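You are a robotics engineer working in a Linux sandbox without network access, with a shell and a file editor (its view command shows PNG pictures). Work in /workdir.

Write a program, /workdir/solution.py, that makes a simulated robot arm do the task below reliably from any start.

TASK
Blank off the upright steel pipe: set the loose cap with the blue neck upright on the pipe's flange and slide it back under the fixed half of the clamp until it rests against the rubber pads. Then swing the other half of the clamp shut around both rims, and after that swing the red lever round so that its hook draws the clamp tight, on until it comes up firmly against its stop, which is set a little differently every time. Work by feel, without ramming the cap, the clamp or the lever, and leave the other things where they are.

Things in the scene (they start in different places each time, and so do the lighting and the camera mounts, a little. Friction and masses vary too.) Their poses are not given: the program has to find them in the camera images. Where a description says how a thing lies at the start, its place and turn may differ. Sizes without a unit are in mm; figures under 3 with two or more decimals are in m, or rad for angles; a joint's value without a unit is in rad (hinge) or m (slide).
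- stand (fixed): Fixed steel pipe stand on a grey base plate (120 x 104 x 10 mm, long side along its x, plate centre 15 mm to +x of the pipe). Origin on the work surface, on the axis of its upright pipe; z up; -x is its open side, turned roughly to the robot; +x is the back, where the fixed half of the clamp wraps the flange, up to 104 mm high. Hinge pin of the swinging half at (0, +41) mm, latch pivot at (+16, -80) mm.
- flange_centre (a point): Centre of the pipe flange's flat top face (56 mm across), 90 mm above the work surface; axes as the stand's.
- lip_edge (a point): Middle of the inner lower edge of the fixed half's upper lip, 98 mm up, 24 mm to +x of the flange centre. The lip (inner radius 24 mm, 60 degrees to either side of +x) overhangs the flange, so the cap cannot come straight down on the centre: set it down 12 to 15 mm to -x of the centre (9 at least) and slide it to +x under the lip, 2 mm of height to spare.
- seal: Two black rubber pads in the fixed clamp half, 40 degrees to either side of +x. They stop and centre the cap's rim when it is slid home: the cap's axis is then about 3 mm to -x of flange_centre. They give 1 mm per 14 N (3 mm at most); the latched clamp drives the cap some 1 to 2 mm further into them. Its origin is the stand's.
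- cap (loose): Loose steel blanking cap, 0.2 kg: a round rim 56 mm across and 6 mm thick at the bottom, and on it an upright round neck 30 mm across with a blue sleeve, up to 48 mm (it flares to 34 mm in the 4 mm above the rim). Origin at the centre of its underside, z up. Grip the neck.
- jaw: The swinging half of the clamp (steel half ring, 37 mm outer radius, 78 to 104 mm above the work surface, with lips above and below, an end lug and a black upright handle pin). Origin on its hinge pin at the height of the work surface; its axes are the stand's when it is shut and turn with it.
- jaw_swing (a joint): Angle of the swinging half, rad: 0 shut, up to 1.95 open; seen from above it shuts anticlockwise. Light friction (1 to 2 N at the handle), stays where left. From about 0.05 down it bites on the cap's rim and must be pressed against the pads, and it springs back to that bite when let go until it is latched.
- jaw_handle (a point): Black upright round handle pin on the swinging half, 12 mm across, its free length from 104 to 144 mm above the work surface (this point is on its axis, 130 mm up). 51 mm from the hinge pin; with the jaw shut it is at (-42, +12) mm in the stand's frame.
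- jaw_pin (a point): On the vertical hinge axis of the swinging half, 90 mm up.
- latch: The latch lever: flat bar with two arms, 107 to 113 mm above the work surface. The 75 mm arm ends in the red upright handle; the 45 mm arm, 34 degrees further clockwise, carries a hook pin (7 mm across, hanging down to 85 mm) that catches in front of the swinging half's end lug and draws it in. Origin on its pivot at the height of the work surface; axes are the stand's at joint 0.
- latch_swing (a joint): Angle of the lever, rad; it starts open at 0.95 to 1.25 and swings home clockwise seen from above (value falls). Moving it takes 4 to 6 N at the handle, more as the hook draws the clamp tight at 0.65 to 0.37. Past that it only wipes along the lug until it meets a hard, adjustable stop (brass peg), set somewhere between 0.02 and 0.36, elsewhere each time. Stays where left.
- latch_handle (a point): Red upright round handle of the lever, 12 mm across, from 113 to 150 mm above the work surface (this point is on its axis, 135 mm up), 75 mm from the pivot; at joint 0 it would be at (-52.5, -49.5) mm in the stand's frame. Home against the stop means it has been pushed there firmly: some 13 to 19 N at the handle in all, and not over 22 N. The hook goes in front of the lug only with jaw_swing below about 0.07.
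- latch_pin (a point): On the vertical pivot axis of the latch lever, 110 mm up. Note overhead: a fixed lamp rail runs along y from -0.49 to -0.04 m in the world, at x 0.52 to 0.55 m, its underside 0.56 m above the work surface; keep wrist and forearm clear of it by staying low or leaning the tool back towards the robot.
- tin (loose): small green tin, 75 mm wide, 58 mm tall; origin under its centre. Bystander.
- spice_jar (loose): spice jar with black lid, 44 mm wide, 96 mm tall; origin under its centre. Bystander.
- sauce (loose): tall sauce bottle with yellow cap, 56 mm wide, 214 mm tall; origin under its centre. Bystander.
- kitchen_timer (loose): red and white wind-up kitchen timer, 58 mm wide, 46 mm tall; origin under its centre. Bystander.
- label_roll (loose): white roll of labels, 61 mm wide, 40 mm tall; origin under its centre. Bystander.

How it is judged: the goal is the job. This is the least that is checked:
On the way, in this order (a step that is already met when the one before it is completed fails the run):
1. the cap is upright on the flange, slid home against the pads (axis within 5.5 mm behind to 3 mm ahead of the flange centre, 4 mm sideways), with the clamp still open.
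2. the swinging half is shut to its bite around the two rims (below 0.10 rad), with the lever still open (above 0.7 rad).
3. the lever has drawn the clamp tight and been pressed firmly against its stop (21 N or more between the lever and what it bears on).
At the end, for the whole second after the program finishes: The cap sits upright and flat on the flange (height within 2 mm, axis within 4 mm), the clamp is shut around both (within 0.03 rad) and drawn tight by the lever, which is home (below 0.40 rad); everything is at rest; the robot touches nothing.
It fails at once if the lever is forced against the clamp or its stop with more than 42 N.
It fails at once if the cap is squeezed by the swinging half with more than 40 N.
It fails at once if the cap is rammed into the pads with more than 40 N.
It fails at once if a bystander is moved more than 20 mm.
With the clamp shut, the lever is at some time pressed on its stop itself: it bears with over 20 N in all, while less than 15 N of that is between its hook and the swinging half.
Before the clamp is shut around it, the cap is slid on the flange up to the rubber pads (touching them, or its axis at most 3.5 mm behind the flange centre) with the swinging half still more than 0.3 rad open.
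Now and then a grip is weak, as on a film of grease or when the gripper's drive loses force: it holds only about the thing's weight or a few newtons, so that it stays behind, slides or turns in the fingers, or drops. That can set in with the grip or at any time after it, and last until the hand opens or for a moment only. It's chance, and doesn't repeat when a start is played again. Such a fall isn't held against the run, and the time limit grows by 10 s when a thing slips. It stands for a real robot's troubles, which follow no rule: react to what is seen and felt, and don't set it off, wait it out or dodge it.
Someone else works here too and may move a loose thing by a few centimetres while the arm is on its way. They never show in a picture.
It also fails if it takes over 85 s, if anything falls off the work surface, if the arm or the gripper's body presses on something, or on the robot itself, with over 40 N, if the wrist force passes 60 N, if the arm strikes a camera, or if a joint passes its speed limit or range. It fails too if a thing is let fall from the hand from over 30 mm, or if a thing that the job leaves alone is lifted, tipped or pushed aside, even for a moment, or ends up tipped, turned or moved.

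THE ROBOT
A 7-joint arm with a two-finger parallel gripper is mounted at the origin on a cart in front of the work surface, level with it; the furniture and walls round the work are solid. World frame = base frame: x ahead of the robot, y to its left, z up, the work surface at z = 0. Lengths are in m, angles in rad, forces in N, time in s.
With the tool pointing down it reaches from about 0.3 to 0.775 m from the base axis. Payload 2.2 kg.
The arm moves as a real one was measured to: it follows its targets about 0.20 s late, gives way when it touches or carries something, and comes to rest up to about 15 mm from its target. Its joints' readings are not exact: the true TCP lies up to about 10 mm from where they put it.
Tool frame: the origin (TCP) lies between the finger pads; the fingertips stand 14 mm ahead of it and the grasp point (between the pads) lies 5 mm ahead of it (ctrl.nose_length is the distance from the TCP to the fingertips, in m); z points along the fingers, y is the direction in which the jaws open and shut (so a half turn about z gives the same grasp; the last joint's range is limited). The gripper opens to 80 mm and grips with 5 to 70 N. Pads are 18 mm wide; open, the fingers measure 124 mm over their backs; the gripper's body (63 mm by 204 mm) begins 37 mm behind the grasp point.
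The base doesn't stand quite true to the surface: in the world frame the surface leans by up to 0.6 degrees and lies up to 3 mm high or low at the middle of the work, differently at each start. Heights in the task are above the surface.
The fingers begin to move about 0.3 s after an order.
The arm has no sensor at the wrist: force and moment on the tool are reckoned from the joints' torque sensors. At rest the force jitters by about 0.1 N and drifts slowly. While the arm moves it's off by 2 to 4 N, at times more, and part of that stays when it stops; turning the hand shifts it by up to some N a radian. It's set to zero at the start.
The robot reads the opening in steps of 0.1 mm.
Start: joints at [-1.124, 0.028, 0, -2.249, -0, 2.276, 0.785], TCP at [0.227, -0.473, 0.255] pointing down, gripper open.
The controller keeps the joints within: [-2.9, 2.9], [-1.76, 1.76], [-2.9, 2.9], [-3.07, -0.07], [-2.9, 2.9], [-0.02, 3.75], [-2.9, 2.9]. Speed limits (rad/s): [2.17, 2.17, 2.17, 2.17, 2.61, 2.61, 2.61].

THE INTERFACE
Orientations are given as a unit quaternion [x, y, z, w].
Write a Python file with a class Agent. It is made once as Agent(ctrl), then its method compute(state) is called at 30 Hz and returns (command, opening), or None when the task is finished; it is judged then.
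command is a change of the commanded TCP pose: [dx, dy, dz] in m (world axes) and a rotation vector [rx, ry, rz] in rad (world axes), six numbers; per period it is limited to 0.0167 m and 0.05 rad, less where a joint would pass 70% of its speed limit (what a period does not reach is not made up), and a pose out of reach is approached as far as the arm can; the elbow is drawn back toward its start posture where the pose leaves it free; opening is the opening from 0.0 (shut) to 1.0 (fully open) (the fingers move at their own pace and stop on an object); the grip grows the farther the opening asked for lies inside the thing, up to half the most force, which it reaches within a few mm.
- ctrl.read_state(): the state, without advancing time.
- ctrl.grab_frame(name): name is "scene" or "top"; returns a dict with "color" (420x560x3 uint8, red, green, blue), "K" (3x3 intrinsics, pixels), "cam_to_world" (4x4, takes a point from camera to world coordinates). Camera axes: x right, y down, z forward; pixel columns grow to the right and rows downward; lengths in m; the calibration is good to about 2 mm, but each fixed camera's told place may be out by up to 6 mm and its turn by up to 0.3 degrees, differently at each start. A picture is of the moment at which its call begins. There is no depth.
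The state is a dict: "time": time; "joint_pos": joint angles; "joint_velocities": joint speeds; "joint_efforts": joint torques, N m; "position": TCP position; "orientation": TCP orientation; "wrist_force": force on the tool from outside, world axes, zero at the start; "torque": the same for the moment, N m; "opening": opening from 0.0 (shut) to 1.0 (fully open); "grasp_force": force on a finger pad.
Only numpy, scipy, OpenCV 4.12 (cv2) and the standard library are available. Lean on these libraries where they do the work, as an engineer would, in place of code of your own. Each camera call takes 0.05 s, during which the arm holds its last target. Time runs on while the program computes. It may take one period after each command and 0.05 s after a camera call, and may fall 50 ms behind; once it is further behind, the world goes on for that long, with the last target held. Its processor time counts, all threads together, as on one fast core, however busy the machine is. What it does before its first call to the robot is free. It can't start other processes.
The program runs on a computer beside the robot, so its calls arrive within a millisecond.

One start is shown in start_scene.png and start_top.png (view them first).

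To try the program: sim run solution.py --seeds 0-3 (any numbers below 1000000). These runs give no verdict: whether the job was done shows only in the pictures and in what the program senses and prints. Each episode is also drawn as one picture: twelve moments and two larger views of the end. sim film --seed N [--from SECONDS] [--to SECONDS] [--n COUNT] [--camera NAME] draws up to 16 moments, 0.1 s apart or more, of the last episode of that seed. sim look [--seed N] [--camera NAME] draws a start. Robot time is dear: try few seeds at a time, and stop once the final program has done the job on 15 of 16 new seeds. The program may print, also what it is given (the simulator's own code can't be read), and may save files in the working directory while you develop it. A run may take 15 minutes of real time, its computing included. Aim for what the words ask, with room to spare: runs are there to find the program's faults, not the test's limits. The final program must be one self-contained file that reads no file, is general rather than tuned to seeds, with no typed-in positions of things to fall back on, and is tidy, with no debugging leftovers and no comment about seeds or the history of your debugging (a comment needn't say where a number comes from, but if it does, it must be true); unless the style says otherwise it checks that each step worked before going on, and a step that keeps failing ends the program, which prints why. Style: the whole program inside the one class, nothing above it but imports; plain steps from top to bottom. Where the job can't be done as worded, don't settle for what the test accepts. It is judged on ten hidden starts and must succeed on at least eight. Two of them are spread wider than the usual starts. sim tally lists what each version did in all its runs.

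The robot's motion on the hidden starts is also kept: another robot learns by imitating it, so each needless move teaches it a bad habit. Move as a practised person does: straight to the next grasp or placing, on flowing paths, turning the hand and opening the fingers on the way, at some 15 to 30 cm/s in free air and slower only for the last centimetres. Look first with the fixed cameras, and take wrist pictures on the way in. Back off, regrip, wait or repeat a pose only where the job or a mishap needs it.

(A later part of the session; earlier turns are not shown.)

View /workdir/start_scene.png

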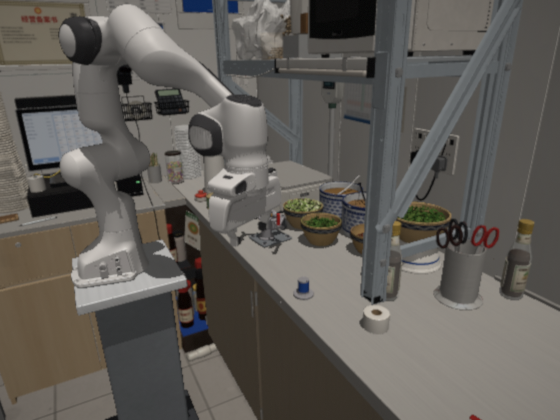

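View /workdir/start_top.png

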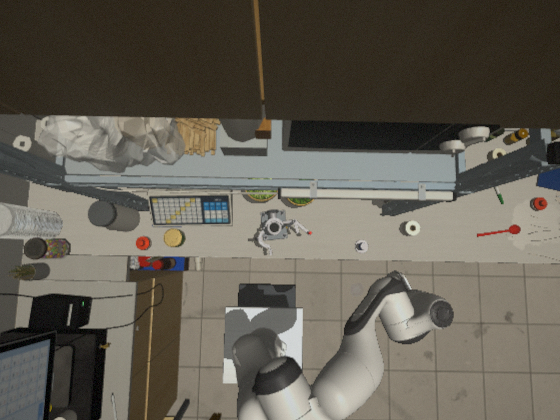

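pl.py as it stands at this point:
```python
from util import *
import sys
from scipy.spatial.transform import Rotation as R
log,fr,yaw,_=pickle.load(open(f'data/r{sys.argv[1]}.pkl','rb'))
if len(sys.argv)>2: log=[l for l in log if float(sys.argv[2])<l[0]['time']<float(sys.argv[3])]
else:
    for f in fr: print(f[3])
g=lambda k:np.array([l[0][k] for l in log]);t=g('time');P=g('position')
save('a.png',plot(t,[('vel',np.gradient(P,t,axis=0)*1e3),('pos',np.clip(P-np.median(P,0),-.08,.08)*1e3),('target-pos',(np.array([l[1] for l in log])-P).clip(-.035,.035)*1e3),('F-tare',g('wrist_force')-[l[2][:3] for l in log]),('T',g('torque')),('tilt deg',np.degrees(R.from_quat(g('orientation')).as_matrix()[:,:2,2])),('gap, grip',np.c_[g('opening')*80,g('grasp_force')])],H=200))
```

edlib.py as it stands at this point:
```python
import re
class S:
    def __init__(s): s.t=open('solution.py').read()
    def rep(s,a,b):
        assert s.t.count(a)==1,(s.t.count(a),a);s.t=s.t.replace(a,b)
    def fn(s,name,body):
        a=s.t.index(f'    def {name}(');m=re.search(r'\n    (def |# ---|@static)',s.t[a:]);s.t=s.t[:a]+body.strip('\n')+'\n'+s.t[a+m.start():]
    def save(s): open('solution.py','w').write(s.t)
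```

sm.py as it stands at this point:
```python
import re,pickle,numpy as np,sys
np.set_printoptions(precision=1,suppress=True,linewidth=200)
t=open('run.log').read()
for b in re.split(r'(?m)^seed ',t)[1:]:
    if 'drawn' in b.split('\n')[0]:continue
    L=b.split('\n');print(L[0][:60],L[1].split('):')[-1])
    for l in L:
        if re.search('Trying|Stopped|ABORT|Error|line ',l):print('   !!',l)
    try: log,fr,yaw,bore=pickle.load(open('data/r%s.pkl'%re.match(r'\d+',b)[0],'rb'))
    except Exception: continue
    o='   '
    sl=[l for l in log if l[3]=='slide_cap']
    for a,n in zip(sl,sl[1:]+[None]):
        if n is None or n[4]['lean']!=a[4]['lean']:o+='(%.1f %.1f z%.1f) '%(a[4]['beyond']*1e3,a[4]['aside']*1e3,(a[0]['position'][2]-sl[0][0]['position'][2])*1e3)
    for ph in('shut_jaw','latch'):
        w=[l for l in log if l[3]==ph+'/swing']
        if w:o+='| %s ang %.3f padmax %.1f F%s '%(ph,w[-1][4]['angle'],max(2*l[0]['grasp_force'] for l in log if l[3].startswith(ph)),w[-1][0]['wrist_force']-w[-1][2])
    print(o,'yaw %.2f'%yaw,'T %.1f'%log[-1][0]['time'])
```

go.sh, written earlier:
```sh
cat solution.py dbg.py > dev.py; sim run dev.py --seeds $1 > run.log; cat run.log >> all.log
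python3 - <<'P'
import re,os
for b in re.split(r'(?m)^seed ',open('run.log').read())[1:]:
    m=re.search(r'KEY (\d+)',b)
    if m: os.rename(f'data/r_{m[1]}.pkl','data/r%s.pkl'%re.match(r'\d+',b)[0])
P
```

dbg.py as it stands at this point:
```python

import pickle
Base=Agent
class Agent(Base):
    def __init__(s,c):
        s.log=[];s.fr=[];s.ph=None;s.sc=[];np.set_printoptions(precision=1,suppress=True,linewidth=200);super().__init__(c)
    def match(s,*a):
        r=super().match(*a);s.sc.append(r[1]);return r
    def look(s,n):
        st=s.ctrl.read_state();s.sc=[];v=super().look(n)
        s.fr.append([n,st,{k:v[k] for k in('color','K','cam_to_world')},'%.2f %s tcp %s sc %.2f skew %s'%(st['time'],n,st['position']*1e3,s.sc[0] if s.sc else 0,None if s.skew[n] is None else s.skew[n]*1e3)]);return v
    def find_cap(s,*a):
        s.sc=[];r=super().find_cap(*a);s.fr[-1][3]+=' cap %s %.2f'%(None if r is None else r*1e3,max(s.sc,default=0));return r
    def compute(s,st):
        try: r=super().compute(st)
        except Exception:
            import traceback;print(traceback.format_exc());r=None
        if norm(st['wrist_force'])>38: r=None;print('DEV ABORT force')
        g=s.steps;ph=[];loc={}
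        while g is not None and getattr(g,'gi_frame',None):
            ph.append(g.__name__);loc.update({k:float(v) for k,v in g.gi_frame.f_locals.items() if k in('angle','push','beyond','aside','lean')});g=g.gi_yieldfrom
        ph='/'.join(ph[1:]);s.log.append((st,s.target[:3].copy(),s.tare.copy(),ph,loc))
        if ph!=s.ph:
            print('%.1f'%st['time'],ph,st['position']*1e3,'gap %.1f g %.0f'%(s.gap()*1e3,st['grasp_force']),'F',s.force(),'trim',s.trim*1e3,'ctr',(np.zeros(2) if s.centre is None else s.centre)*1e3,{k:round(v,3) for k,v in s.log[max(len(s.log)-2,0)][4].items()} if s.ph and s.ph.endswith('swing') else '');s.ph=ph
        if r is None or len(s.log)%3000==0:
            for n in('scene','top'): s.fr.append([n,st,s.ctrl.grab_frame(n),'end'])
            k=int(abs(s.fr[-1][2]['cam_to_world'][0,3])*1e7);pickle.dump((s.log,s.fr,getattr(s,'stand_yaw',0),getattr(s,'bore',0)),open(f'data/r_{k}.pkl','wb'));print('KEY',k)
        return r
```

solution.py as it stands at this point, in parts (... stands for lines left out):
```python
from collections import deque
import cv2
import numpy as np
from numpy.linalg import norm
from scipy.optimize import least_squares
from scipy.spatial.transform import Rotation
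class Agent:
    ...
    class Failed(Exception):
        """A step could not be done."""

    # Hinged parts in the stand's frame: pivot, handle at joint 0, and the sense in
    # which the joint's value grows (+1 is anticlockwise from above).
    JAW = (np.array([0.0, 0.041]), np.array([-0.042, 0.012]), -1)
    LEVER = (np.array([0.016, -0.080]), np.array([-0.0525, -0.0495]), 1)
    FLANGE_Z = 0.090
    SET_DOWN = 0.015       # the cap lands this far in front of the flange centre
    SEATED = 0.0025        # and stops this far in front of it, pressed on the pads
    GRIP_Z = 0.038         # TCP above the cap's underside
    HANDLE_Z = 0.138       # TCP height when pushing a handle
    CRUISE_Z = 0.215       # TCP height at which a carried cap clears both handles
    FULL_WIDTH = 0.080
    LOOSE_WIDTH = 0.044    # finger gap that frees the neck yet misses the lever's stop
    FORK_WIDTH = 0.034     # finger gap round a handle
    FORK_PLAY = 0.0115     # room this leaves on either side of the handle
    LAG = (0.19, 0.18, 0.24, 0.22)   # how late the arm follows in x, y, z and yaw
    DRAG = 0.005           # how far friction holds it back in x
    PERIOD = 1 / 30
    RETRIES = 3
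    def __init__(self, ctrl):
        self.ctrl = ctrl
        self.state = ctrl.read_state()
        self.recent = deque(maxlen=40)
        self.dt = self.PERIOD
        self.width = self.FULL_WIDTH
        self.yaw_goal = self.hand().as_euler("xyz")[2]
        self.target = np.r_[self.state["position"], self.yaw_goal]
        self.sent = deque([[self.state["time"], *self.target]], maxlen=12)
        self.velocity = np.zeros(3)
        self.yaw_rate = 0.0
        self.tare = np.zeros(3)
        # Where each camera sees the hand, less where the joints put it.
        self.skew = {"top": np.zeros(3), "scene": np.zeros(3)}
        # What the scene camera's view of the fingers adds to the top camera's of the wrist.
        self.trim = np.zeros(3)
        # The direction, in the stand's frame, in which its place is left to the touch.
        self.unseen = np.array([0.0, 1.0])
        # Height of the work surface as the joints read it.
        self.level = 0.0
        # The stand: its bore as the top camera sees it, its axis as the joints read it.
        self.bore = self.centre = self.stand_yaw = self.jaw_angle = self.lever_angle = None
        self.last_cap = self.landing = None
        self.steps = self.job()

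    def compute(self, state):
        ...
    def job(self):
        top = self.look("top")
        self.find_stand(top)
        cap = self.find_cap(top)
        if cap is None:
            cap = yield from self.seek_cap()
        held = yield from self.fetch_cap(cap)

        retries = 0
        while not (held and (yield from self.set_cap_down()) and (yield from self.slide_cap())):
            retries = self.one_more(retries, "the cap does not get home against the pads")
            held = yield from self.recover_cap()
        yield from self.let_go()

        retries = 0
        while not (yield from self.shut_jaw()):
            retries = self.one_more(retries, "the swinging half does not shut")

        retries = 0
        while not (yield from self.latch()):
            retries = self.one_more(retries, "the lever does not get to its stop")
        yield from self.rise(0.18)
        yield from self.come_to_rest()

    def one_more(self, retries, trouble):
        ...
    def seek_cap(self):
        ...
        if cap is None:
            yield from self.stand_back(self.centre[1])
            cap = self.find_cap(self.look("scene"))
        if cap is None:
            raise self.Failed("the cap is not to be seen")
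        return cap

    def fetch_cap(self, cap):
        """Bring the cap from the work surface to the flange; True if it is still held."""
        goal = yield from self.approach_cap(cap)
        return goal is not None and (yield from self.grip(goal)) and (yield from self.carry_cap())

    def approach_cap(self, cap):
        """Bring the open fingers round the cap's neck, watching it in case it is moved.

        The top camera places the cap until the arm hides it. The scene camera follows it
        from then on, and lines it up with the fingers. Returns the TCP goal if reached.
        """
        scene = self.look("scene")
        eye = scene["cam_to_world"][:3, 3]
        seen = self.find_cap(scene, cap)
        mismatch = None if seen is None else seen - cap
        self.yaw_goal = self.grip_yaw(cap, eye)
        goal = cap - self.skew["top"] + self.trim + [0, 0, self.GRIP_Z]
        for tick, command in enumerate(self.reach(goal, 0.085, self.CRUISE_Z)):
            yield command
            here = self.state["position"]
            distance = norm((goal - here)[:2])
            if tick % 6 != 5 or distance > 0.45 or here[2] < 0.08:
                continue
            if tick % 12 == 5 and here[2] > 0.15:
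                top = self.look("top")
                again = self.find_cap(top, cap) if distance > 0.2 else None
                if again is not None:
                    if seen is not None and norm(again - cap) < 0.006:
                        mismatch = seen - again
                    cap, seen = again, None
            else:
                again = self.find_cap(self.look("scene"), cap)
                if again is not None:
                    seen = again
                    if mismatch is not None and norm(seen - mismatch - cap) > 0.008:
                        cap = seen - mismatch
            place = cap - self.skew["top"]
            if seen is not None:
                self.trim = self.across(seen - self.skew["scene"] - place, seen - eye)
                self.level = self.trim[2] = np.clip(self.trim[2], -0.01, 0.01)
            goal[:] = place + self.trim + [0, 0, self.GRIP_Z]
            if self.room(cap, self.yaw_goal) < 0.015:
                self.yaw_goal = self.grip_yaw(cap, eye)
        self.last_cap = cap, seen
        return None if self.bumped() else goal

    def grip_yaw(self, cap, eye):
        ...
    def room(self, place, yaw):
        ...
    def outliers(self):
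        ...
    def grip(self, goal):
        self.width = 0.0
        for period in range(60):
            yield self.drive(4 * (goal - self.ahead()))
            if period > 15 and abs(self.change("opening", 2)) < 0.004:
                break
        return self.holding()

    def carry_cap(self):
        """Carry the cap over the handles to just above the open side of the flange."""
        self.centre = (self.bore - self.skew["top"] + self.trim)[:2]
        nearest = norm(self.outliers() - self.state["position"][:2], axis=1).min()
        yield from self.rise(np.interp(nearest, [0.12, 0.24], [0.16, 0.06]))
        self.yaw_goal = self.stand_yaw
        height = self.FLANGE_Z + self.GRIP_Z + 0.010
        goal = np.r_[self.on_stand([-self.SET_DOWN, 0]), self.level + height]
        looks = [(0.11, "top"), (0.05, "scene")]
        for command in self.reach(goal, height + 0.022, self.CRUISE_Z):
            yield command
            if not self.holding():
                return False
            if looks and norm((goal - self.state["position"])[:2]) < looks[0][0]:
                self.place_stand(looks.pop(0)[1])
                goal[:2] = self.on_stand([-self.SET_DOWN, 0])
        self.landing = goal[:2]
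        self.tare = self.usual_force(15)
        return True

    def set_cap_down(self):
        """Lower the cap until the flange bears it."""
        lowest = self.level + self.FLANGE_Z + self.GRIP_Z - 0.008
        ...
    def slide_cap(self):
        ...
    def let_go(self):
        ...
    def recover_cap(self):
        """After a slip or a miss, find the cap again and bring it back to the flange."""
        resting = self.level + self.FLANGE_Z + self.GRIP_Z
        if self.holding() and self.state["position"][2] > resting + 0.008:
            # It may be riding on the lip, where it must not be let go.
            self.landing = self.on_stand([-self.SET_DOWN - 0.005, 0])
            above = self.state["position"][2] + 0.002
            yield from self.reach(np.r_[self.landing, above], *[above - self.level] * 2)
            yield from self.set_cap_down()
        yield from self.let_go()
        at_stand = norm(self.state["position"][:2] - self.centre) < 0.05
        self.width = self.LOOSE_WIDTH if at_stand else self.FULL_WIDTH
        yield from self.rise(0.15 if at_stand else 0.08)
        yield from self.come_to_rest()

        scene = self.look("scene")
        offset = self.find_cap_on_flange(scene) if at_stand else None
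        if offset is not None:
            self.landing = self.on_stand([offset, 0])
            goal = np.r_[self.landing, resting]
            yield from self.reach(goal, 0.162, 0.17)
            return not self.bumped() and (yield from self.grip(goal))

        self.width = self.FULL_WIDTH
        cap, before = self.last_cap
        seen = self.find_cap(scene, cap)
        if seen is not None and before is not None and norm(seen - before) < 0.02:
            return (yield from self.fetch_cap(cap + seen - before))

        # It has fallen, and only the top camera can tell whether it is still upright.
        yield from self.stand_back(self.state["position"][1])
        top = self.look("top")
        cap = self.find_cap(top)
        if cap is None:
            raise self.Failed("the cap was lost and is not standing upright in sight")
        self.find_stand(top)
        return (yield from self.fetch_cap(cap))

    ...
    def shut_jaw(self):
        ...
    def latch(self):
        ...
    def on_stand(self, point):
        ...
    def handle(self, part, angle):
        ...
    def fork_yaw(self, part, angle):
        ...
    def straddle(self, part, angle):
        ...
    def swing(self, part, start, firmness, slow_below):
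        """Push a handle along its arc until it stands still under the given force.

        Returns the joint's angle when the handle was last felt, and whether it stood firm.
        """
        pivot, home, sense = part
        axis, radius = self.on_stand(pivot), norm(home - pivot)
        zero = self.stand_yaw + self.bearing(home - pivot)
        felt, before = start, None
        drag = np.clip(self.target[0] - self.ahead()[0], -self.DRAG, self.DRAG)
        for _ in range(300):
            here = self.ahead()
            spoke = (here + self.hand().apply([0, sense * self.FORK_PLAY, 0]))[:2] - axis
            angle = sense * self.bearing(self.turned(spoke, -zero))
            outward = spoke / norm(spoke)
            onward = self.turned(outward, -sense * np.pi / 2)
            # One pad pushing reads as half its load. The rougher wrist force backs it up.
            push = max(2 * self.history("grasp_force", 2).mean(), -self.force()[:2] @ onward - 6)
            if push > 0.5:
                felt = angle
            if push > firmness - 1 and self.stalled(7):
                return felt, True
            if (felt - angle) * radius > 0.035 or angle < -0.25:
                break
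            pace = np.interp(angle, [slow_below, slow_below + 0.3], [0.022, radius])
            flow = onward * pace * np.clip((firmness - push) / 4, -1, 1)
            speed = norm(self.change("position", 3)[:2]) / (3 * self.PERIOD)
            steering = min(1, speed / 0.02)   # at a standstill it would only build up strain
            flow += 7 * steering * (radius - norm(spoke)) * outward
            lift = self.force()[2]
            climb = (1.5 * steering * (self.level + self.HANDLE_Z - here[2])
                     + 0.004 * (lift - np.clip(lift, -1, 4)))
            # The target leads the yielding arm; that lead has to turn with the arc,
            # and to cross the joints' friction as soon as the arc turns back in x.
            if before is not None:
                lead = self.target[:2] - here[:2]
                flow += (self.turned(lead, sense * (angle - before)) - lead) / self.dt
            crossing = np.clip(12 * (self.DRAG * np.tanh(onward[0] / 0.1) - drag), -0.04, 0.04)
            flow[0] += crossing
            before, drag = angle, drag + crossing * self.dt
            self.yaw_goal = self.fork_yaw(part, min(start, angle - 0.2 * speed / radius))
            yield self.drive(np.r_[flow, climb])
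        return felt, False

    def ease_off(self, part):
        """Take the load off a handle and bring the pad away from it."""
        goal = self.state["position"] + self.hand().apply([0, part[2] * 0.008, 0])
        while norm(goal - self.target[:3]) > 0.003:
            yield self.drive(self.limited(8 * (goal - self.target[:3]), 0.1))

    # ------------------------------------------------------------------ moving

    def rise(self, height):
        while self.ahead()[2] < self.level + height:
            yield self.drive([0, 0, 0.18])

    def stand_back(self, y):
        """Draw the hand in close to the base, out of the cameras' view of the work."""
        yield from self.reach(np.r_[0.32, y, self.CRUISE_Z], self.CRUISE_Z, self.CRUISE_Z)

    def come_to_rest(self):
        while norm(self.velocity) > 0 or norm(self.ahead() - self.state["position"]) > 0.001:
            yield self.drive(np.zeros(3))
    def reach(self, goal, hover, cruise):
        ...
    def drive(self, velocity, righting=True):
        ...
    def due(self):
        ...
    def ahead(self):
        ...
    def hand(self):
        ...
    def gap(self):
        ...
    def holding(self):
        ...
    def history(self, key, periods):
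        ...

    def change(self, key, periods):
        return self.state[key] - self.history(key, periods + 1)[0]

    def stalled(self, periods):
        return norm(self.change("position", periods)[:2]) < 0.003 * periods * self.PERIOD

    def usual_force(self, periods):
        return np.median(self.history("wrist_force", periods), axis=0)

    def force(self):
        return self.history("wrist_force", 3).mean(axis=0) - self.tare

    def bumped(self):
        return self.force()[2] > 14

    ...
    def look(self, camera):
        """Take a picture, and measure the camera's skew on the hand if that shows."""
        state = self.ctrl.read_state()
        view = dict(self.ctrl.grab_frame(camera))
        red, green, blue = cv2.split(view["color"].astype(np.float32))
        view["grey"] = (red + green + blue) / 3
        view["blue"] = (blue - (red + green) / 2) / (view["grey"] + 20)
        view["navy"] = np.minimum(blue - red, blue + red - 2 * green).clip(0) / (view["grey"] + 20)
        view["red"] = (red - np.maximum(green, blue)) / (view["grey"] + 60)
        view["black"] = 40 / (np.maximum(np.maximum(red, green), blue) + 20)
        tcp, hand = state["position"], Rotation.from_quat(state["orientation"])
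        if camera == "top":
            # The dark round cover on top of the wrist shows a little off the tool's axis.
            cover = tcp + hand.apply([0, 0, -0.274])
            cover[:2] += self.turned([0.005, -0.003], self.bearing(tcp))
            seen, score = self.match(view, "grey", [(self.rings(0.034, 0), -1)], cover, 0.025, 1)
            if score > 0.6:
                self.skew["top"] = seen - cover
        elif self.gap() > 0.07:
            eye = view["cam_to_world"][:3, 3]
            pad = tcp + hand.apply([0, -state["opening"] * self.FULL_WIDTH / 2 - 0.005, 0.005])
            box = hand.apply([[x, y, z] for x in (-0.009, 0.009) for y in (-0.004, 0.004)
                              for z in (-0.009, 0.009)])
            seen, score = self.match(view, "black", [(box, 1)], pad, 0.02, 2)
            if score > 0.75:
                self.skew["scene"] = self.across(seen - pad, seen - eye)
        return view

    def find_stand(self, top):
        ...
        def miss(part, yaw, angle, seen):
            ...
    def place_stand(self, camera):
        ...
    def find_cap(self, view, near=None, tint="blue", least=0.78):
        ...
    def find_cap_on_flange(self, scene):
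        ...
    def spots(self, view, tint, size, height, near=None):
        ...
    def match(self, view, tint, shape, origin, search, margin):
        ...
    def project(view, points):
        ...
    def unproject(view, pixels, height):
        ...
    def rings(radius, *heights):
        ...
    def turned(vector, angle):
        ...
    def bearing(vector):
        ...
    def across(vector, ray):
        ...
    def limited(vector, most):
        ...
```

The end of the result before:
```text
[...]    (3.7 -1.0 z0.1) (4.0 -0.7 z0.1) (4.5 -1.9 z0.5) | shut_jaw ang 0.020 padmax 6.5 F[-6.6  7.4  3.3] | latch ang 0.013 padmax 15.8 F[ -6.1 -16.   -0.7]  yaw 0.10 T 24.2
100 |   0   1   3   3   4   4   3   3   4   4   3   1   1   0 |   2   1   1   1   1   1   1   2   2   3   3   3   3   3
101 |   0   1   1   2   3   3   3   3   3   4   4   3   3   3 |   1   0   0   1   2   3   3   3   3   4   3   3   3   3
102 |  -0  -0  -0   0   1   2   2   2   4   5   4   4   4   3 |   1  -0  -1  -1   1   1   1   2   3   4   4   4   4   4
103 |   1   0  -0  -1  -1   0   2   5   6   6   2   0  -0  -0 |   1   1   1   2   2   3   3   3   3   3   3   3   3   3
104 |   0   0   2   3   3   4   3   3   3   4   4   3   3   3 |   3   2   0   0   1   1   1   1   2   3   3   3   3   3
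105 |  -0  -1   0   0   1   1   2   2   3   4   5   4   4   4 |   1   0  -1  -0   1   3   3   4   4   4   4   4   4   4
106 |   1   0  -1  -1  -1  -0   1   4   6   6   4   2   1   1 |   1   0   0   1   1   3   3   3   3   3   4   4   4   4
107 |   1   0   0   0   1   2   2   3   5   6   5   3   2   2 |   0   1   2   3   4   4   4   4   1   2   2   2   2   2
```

```bash
cd /workdir; awk "/^seed 105:/,/KEY/" run.log | cut -c1-160 | head -19; python3 pl.py 105;python3 pl.py 105 3 17
```

View /workdir/a.png

```text
seed 105: ran (27.87 s, 0.08 s of it while the program computed)
  peaks (forces smoothed over 0.04 s; joint_speed as a share of its limit): {'wrist_N': 16.33, 'joint_speed': 0.58}; upsets: ['cap was moved 29 mm at 3.5 s']
  printed:
    0.0 fetch_cap/approach_cap [ 226.9 -473.6  255. ] gap 80.0 g 0 F [0. 0. 0.] trim [0. 0. 0.] ctr [489.1  41.7] 
    4.9 fetch_cap/grip [441.6 358.1  59.2] gap 80.0 g 0 F [-3.8 -3.4  1.9] trim [20.1 -1.1 10. ] ctr [489.1  41.7] 
    5.8 fetch_cap/carry_cap/rise [444.4 359.8  48.9] gap 28.4 g 35 F [-6.2 -3.1  6.8] trim [20.1 -1.1 10. ] ctr [508.1  32. ] 
    6.0 fetch_cap/carry_cap [444.6 359.9  48.8] gap 28.8 g 14 F [-5.2 -2.1  2.1] trim [20.1 -1.1 10. ] ctr [508.1  32. ] 
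    Trying again: the cap does not get home against the pads
    6.3 recover_cap/let_go [452.  357.9  75.5] gap 21.8 g 0 F [-4.7 -2.  -4.5] trim [20.1 -1.1 10. ] ctr [508.1  32. ] 
    7.0 recover_cap/come_to_rest [462.9 316.9 155.7] gap 36.0 g 0 F [-3.2  0.1 -0.5] trim [20.1 -1.1 10. ] ctr [508.1  32. ] 
    7.1 recover_cap/fetch_cap/approach_cap [463.9 315.3 155.5] gap 43.4 g 0 F [-4.1 -0.2 -0.1] trim [20.1 -1.1 10. ] ctr [508.1  32. ] 
    8.4 recover_cap/fetch_cap/grip [447.8 344.9  61.7] gap 80.0 g 0 F [-4.5 -3.4  1.9] trim [18.3 -0.7 10. ] ctr [508.1  32. ] 
    9.3 recover_cap/fetch_cap/carry_cap/rise [451.2 348.2  50.2] gap 28.4 g 35 F [-5.2 -1.9  4.4] trim [18.3 -0.7 10. ] ctr [507.1  32.9] 
    9.5 recover_cap/fetch_cap/carry_cap [451.5 348.2  50.2] gap 28.4 g 35 F [-4.4 -0.7  3.3] trim [18.3 -0.7 10. ] ctr [507.1  32.9] 
    12.0 set_cap_down [474.4  36.8 153.5] gap 28.4 g 35 F [ 0.   2.2 -0.9] trim [18.3 -0.7 10. ] ctr [493.6  36.2] 
    12.7 slide_cap [478.3  36.7 143.8] gap 28.4 g 35 F [-0.1 -0.9  4.3] trim [18.3 -0.7 10. ] ctr [493.6  36.2] 
    14.5 let_go [489.3  27.6 144.2] gap 28.4 g 35 F [-8.8  5.7  6.3] trim [18.3 -0.7 10. ] ctr [490.4  27.6] 
    14.9 shut_jaw/straddle/rise [489.2  27.4 144. ] gap 34.6 g 0 F [-2.5  1.7  1.4] trim [18.3 -0.7 10. ] ctr [490.4  27.6] 
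    15.1 shut_jaw/straddle/reach [489.4  26.1 144.3] gap 43.9 g 0 F [-0.9  1.8  1. ] trim [18.3 -0.7 10. ] ctr [490.4  27.6] 
0.00 top tcp [ 226.9 -473.6  255. ] sc 0.84 skew [ 4.2 13.2  0. ] cap [422.8 366.2   0. ] 0.90
0.13 scene tcp [ 226.9 -473.6  255. ] sc 0.84 skew [-1.4  0.9  0.6] cap None 0.20
1.98 top tcp [324.3 -65.6 216.7] sc 0.76 skew [-0.4  8.9  0. ] cap [422.8 366.2   0. ] 0.89
2.23 scene tcp [331.5  -7.3 214.7] sc 0.94 skew [-7.8  2.5  0.6] cap None 0.78
2.48 top tcp [340.8  47.2 218.4] sc 0.72 skew [-1.1  8.9  0. ] cap [422.8 366.2   0. ] 0.90
2.73 scene tcp [353.4 105.  220.1] sc 0.87 skew [-6.7  2.1  0.5] cap None 0.78
2.98 top tcp [366.8 163.8 219. ] sc 0.78 skew [-0.4  7.5  0. ] cap [422.8 366.2   0. ] 0.89
3.23 scene tcp [383.1 220.3 217.7] sc 0.92 skew [-9.2  2.6 -0.3] cap None 0.78
3.48 top tcp [400.4 279.4 216.9] sc 0.76 skew [2.3 8.2 0. ]
3.73 scene tcp [414.7 332.8 213. ] sc 0.92 skew [-9.8  2.7 -0.4] cap [442.1 393.3   0. ] 0.84
3.98 top tcp [424.2 358.3 185.8] sc 0.68 skew [ 1.   8.5 -0. ]
4.23 scene tcp [439.9 356.2 145.5] sc 0.95 skew [-11.1   3.2  -0.3] cap [442.1 393.3   0. ] 0.85
4.48 scene tcp [444.  356.3 105.7] sc 0.94 skew [-11.4   3.   -1.3] cap [441.2 393.8   0. ] 0.85
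7.13 scene tcp [463.9 315.3 155.5] sc 0.00 skew [-11.4   3.   -1.3] cap [448.4 381.5   0. ] 0.92
7.18 scene tcp [464.1 314.9 155.4] sc 0.00 skew [-11.4   3.   -1.3] cap [448.4 381.5   0. ] 0.92
7.43 top tcp [461.9 317.6 155.4] sc 0.80 skew [ 0.3  8.1 -0. ]
7.68 scene tcp [446.5 339.  153.9] sc 0.94 skew [-9.2  2.4 -1.4] cap [448.4 381.5   0. ] 0.92
7.93 scene tcp [440.3 344.8 123. ] sc 0.94 skew [-10.3   2.7  -1.3] cap [448.4 381.5   0. ] 0.92
8.18 scene tcp [445.3 344.   83.8] sc 0.89 skew [-10.4   2.7  -1.3] cap [448.4 381.5   0. ] 0.92
10.77 top tcp [480.3 134.4 216.8] sc 0.73 skew [-1.  11.8  0. ]
11.02 scene tcp [483.6  77.1 220.8] sc 0.00 skew [-10.4   2.7  -1.3]
end
end
```

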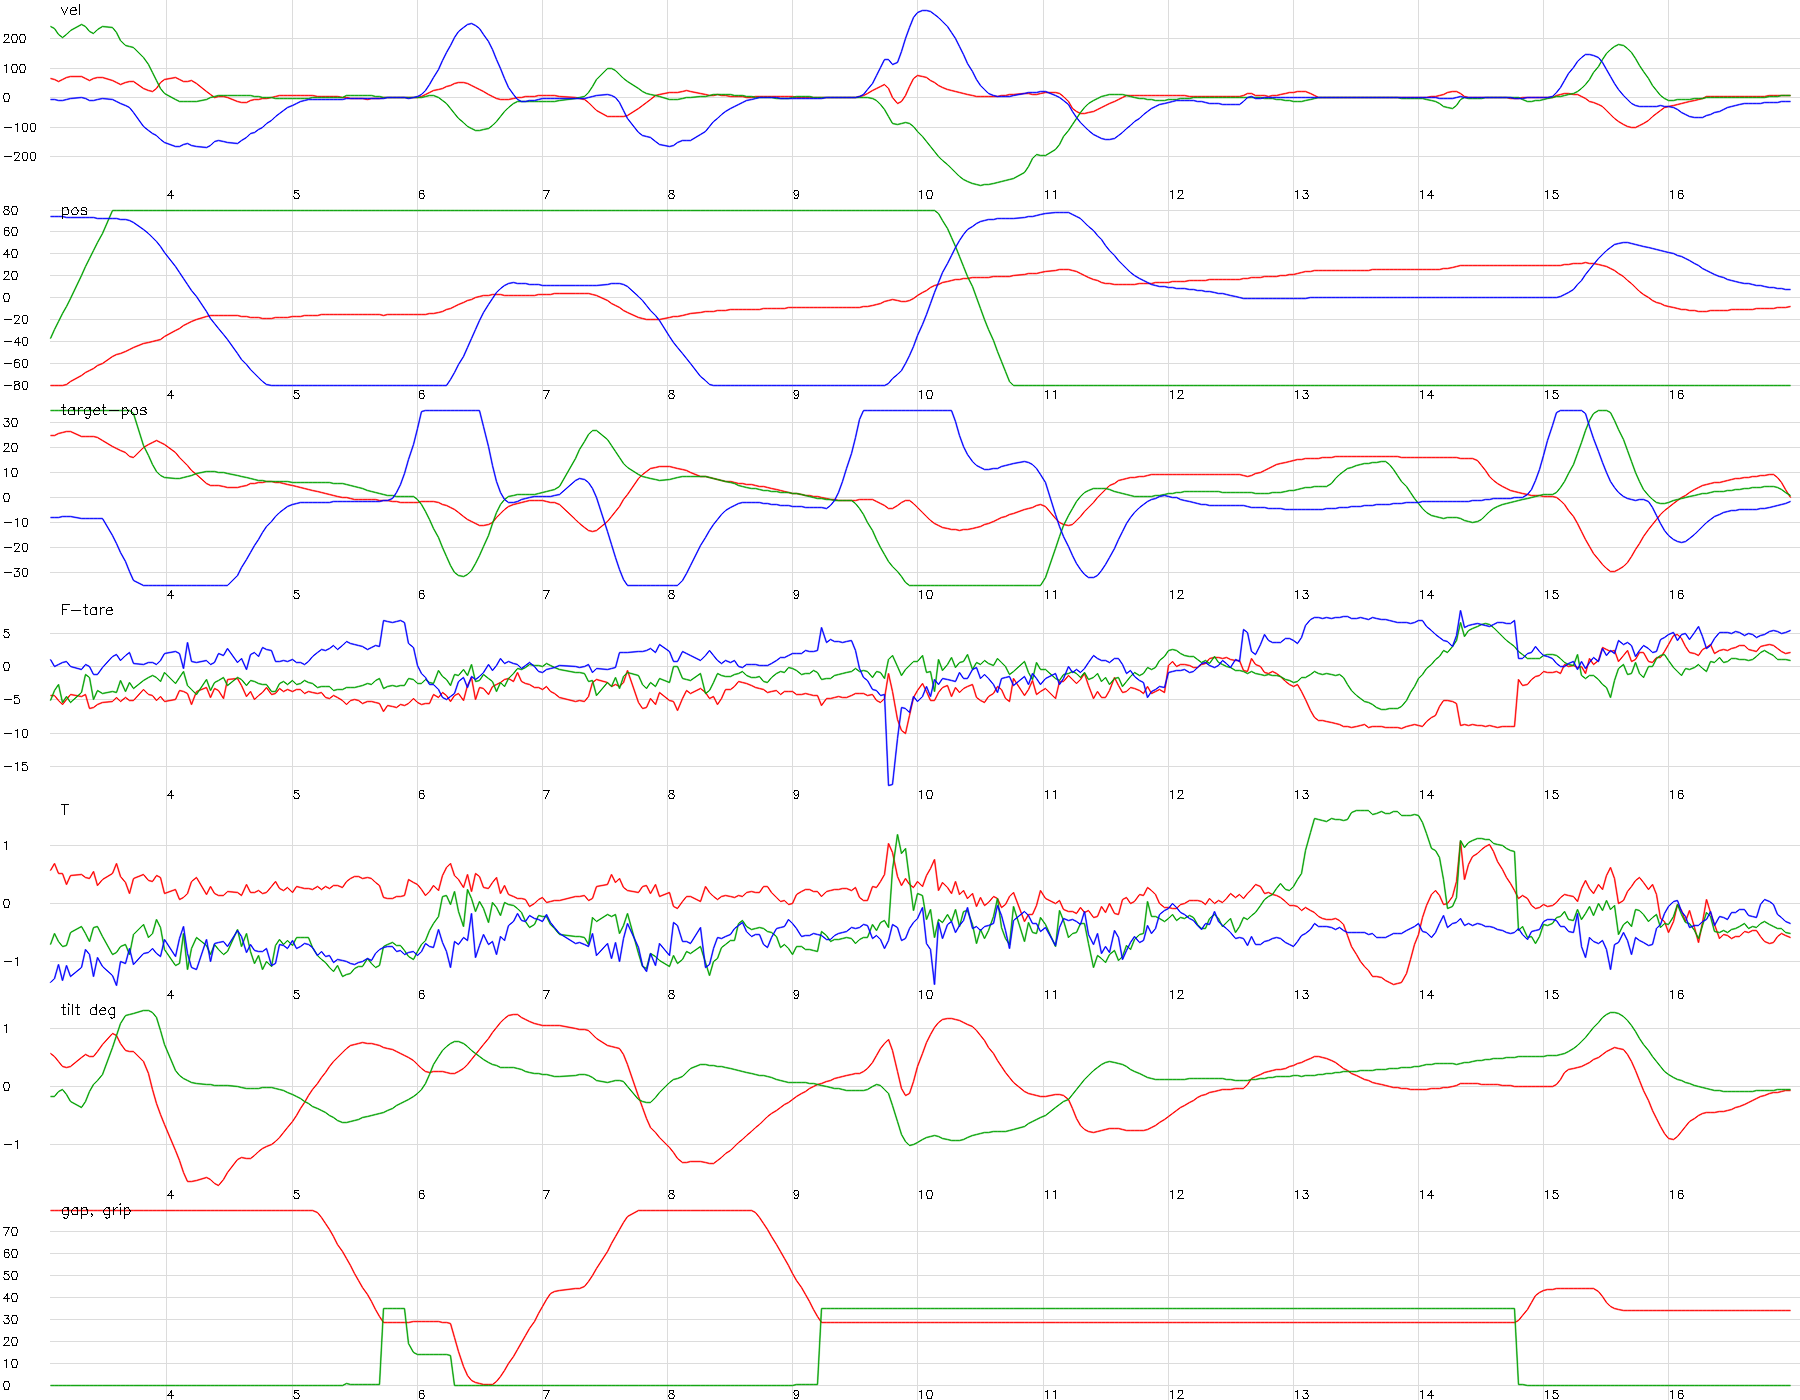

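```bash
cd /workdir; cat > ed.py <<'E'
from edlib import S
s=S()
s.fn('fetch_cap','''
    def fetch_cap(self, cap):
        """Bring the cap from the work surface to the flange; True if it is still held."""
        pick = yield from self.approach_cap(cap)
        if pick is None or not (yield from self.grip(pick)):
            return False
        for command in self.carry_cap():
            if not self.holding():
                return False
            if self.state["grasp_force"] < 22 and norm((self.state["position"] - pick)[:2]) < 0.02:
                break
            yield command
        else:
            return True
        # The grip has gone soft on lifting: put the cap back before it can fall.
        for command in self.reach(pick, self.GRIP_Z, 0.06):
            if not self.holding():
                break
            yield command
        yield from self.come_to_rest()
        return False
''')
s.fn('carry_cap','''
    def carry_cap(self):
        """Carry the cap over the handles to just above the open side of the flange."""
        self.centre = (self.bore - self.skew["top"])[:2]
        nearest = norm(self.outliers() - self.state["position"][:2], axis=1).min()
        yield from self.rise(np.interp(nearest, [0.12, 0.24], [0.16, 0.075]))
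        self.yaw_goal = self.stand_yaw
        height = self.FLANGE_Z + self.GRIP_Z + 0.010
        goal = np.r_[self.on_stand([-self.SET_DOWN, 0]), self.level + height]
        looks = [(0.035, "top"), (0.015, "scene")]
        for command in self.reach(goal, height + 0.022, self.CRUISE_Z):
            yield command
            if looks and norm((goal - self.state["position"])[:2]) < looks[0][0]:
                self.place_stand(looks.pop(0)[1])
                goal[:2] = self.on_stand([-self.SET_DOWN, 0])
        self.landing = goal[:2]
        self.tare = np.median(self.history("wrist_force", 15), axis=0)
''')
s.rep('''    def usual_force(self, periods):
        return np.median(self.history("wrist_force", periods), axis=0)

''','')
s.rep('''        # What the scene camera's view of the fingers adds to the top camera's of the wrist.
        self.trim = np.zeros(3)
''','')
s.rep('''        goal = cap - self.skew["top"] + self.trim + [0, 0, self.GRIP_Z]
''','''        trim = np.zeros(3)
        goal = cap - self.skew["top"] + [0, 0, self.level + self.GRIP_Z]
''')
s.t=s.t.replace('self.trim','trim')
# the goal is refreshed from the first picture as well, so that a short re-approach is lined up
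s.rep('''            if tick % 6 != 5 or distance > 0.45 or here[2] < 0.08:
                continue
            if tick % 12 == 5 and here[2] > 0.15:''','''            watching = tick % 6 == 5 and distance < 0.45 and here[2] > 0.08
            if watching and tick % 12 == 5 and here[2] > 0.15:''')
s.rep('''            else:
                again = self.find_cap(self.look("scene"), cap)''','''            elif watching:
                again = self.find_cap(self.look("scene"), cap, least=0.72)''')
s.rep('''view["blue"] = (blue - (red + green) / 2) / (view["grey"] + 20)''','''view["blue"] = ((blue - (red + green) / 2) / (view["grey"] + 20)).clip(-0.25)''')
s.fn('rise','''
    def rise(self, height):
        """Go straight up, aiming a little towards the base because the arm drifts outwards."""
        while self.ahead()[2] < self.level + height:
            yield self.drive(np.r_[self.limited(-self.state["position"][:2], 0.025), 0.18])
''')
s.rep('''            above = self.state["position"][2] + 0.002
            yield from self.reach(np.r_[self.landing, above], *[above - self.level] * 2)
''','''            height = self.state["position"][2] + 0.002 - self.level
            yield from self.reach(np.r_[self.landing, self.level + height], height, height)
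''')
s.rep('''            retries = self.one_more(retries, "the cap does not get home against the pads")
''','''            retries = self.one_more(retries, "the cap does not get home against the pads"
                                    if held else "the cap is not held fast")
''')
s.rep('[0.022, radius])','[0.022, self.SWING_RATE * radius])')
s.rep('''    LAG =''','''    SWING_RATE = 1.0       # rad/s of a hinged part while it swings freely
    LAG =''')
s.rep('''            pace = np.interp(angle, [slow_below, slow_below + 0.3], [0.022''','''            pace = np.interp(angle - slow_below, [0, 0.3], [0.022''')
s.rep('SET_DOWN = 0.015','SET_DOWN = 0.014')
s.save()
E
python3 ed.py; sed -i "s/'trim',s.trim\*1e3/'lev %.1f'%(s.level*1e3)/" dbg.py; python3 off.py 2>/dev/null | grep -o 'pad.*' | awk '{printf "%s\n",$0}' | cut -c9-110 | pr -2 -t -w 210; sh go.sh 105,26,12,18; python3 sm.py; python3 pl.py 105
```

View /workdir/a.png

```text
 [0.408 0.371 0.   ] [0.922 0.668 0.668] None [0.578 0.495 0.472] 0.17					  [0.418 0.322 0.   ] [0.87  0.63  0.621] None [0.528 0.521 0.499] 0.21
 [0.41	0.313 0.   ] [0.94  0.671 0.669] None [0.534 0.517 0.487] 0.17					  [ 0.407 -0.422  0.   ] [0.957 0.678 0.675] [ 0.415 -0.422  0.	  ] [0.885 0.563 0.494] 0.19
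 [0.41	0.373 0.   ] [0.906 0.635 0.635] None [0.566 0.509 0.506] 0.19					  [ 0.427 -0.266  0.   ] [0.943 0.582 0.575] [ 0.429 -0.27   0.	  ] [0.935 0.555 0.537] 0.15
 [0.43	0.353 0.   ] [0.93  0.673 0.672] None [0.496 0.481 0.48 ] 0.17					  [ 0.416 -0.253  0.   ] [0.911 0.622 0.621] [ 0.401 -0.264  0.	  ] [0.878 0.551 0.532] 0.15
 [0.419 0.383 0.   ] [0.928 0.677 0.676] None [0.576 0.542 0.54 ] 0.23					  [ 0.447 -0.358  0.   ] [0.95	0.682 0.681] [ 0.455 -0.341  0.	  ] [0.925 0.515 0.5  ] 0.15
 [ 0.401 -0.387	 0.   ] [0.884 0.59  0.588] [ 0.401 -0.394  0.	 ] [0.878 0.573 0.509] 0.21		  [ 0.45  -0.355  0.   ] [0.956 0.663 0.661] [ 0.457 -0.336  0.	  ] [0.909 0.555 0.551] 0.16
 [ 0.44	 -0.352	 0.   ] [0.919 0.628 0.62 ] [ 0.445 -0.334  0.	 ] [0.924 0.563 0.544] 0.16		  [ 0.416 -0.304  0.   ] [0.909 0.697 0.696] [ 0.413 -0.304  0.	  ] [0.93  0.567 0.491] 0.21
 [0.409 0.272 0.   ] [0.841 0.663 0.661] None [0.598 0.573 0.535] 0.20					  [0.41	 0.375 0.   ] [0.946 0.639 0.63 ] None [0.591 0.503 0.485] 0.17
 [ 0.409 -0.386	 0.   ] [0.882 0.607 0.604] [ 0.417 -0.38   0.	 ] [0.919 0.504 0.499] 0.22		  [0.398 0.351 0.   ] [0.867 0.687 0.685] None [0.577 0.533 0.519] 0.20
 [ 0.409 -0.343	 0.   ] [0.943 0.61  0.591] [ 0.406 -0.33   0.	 ] [0.898 0.524 0.506] 0.18		  [0.387 0.277 0.   ] [0.951 0.632 0.631] None [0.546 0.495 0.481] 0.16
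 [0.426 0.341 0.   ] [0.955 0.646 0.644] None [0.565 0.563 0.51 ] 0.16					  [ 0.525 -0.306  0.   ] [0.941 0.639 0.634] [ 0.524 -0.309  0.	  ] [0.897 0.502 0.482] 0.16
 [ 0.403 -0.275	 0.   ] [0.942 0.61  0.608] [ 0.401 -0.279  0.	 ] [0.895 0.577 0.575] 0.18		  [0.419 0.246 0.   ] [0.966 0.641 0.63 ] None [0.485 0.482 0.465] 0.15
 [0.432 0.275 0.   ] [0.869 0.627 0.615] None [0.604 0.56  0.492] 0.16					  [0.417 0.33  0.   ] [0.914 0.595 0.583] None [0.641 0.554 0.501] 0.20
 [0.412 0.349 0.   ] [0.94  0.681 0.678] None [0.546 0.497 0.474] 0.14					  [0.403 0.355 0.   ] [0.943 0.687 0.686] None [0.773 0.761 0.47 ] 0.15
 [ 0.411 -0.328	 0.   ] [0.97  0.611 0.609] [ 0.413 -0.318  0.	 ] [0.944 0.625 0.477] 0.17		  [ 0.466 -0.3	  0.   ] [0.961 0.61  0.591] [ 0.475 -0.297  0.	  ] [0.893 0.546 0.524] 0.17
 [ 0.39	 -0.394	 0.   ] [0.861 0.588 0.586] [ 0.389 -0.406  0.	 ] [0.883 0.577 0.564] 0.20		  [0.417 0.214 0.   ] [0.945 0.596 0.551] None [0.552 0.549 0.541] 0.18
105: ran (3.7 s, 0.1 s of it while the program computed)  {'wrist_N': 1.91, 'joint_speed': 0.28}
   !!       File "/workdir/dev.py", line 676, in compute
   !!       File "/workdir/dev.py", line 68, in compute
   !!       File "/workdir/dev.py", line 81, in job
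   !!       File "/workdir/dev.py", line 120, in fetch_cap
   !!       File "/workdir/dev.py", line 165, in approach_cap
   !!     TypeError: Agent.find_cap() got an unexpected keyword argument 'least'
    yaw -0.03 T 2.2
26: ran (2.13 s, 0.12 s of it while the program computed)  {'wrist_N': 2.29, 'joint_speed': 0.21}
   !!       File "/workdir/dev.py", line 676, in compute
   !!       File "/workdir/dev.py", line 68, in compute
   !!       File "/workdir/dev.py", line 81, in job
   !!       File "/workdir/dev.py", line 120, in fetch_cap
   !!       File "/workdir/dev.py", line 165, in approach_cap
   !!     TypeError: Agent.find_cap() got an unexpected keyword argument 'least'
    yaw 0.10 T 0.7
12: ran (3.26 s, 0.11 s of it while the program computed)  {'wrist_N': 2.16, 'joint_speed': 0.28}
   !!       File "/workdir/dev.py", line 676, in compute
   !!       File "/workdir/dev.py", line 68, in compute
   !!       File "/workdir/dev.py", line 81, in job
   !!       File "/workdir/dev.py", line 120, in fetch_cap
   !!       File "/workdir/dev.py", line 165, in approach_cap
   !!     TypeError: Agent.find_cap() got an unexpected keyword argument 'least'
    yaw -0.16 T 1.8
18: ran (2.1 s, 0.1 s of it while the program computed)  {'wrist_N': 2.3, 'joint_speed': 0.21}
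   !!       File "/workdir/dev.py", line 676, in compute
   !!       File "/workdir/dev.py", line 68, in compute
   !!       File "/workdir/dev.py", line 81, in job
   !!       File "/workdir/dev.py", line 120, in fetch_cap
   !!       File "/workdir/dev.py", line 165, in approach_cap
   !!     TypeError: Agent.find_cap() got an unexpected keyword argument 'least'
    yaw -0.21 T 0.7
0.00 top tcp [ 226.9 -473.6  255. ] sc 0.84 skew [ 4.2 13.2  0. ] cap [422.8 366.2   0. ] 0.90
0.15 scene tcp [ 226.9 -473.6  255. ] sc 0.84 skew [-1.4  0.9  0.6] cap None 0.22
2.00 top tcp [324.3 -65.6 216.7] sc 0.76 skew [-0.4  8.9  0. ] cap [422.8 366.2   0. ] 0.90
2.25 scene tcp [331.5  -7.3 214.7] sc 0.94 skew [-7.8  2.5  0.6]
end
end
```

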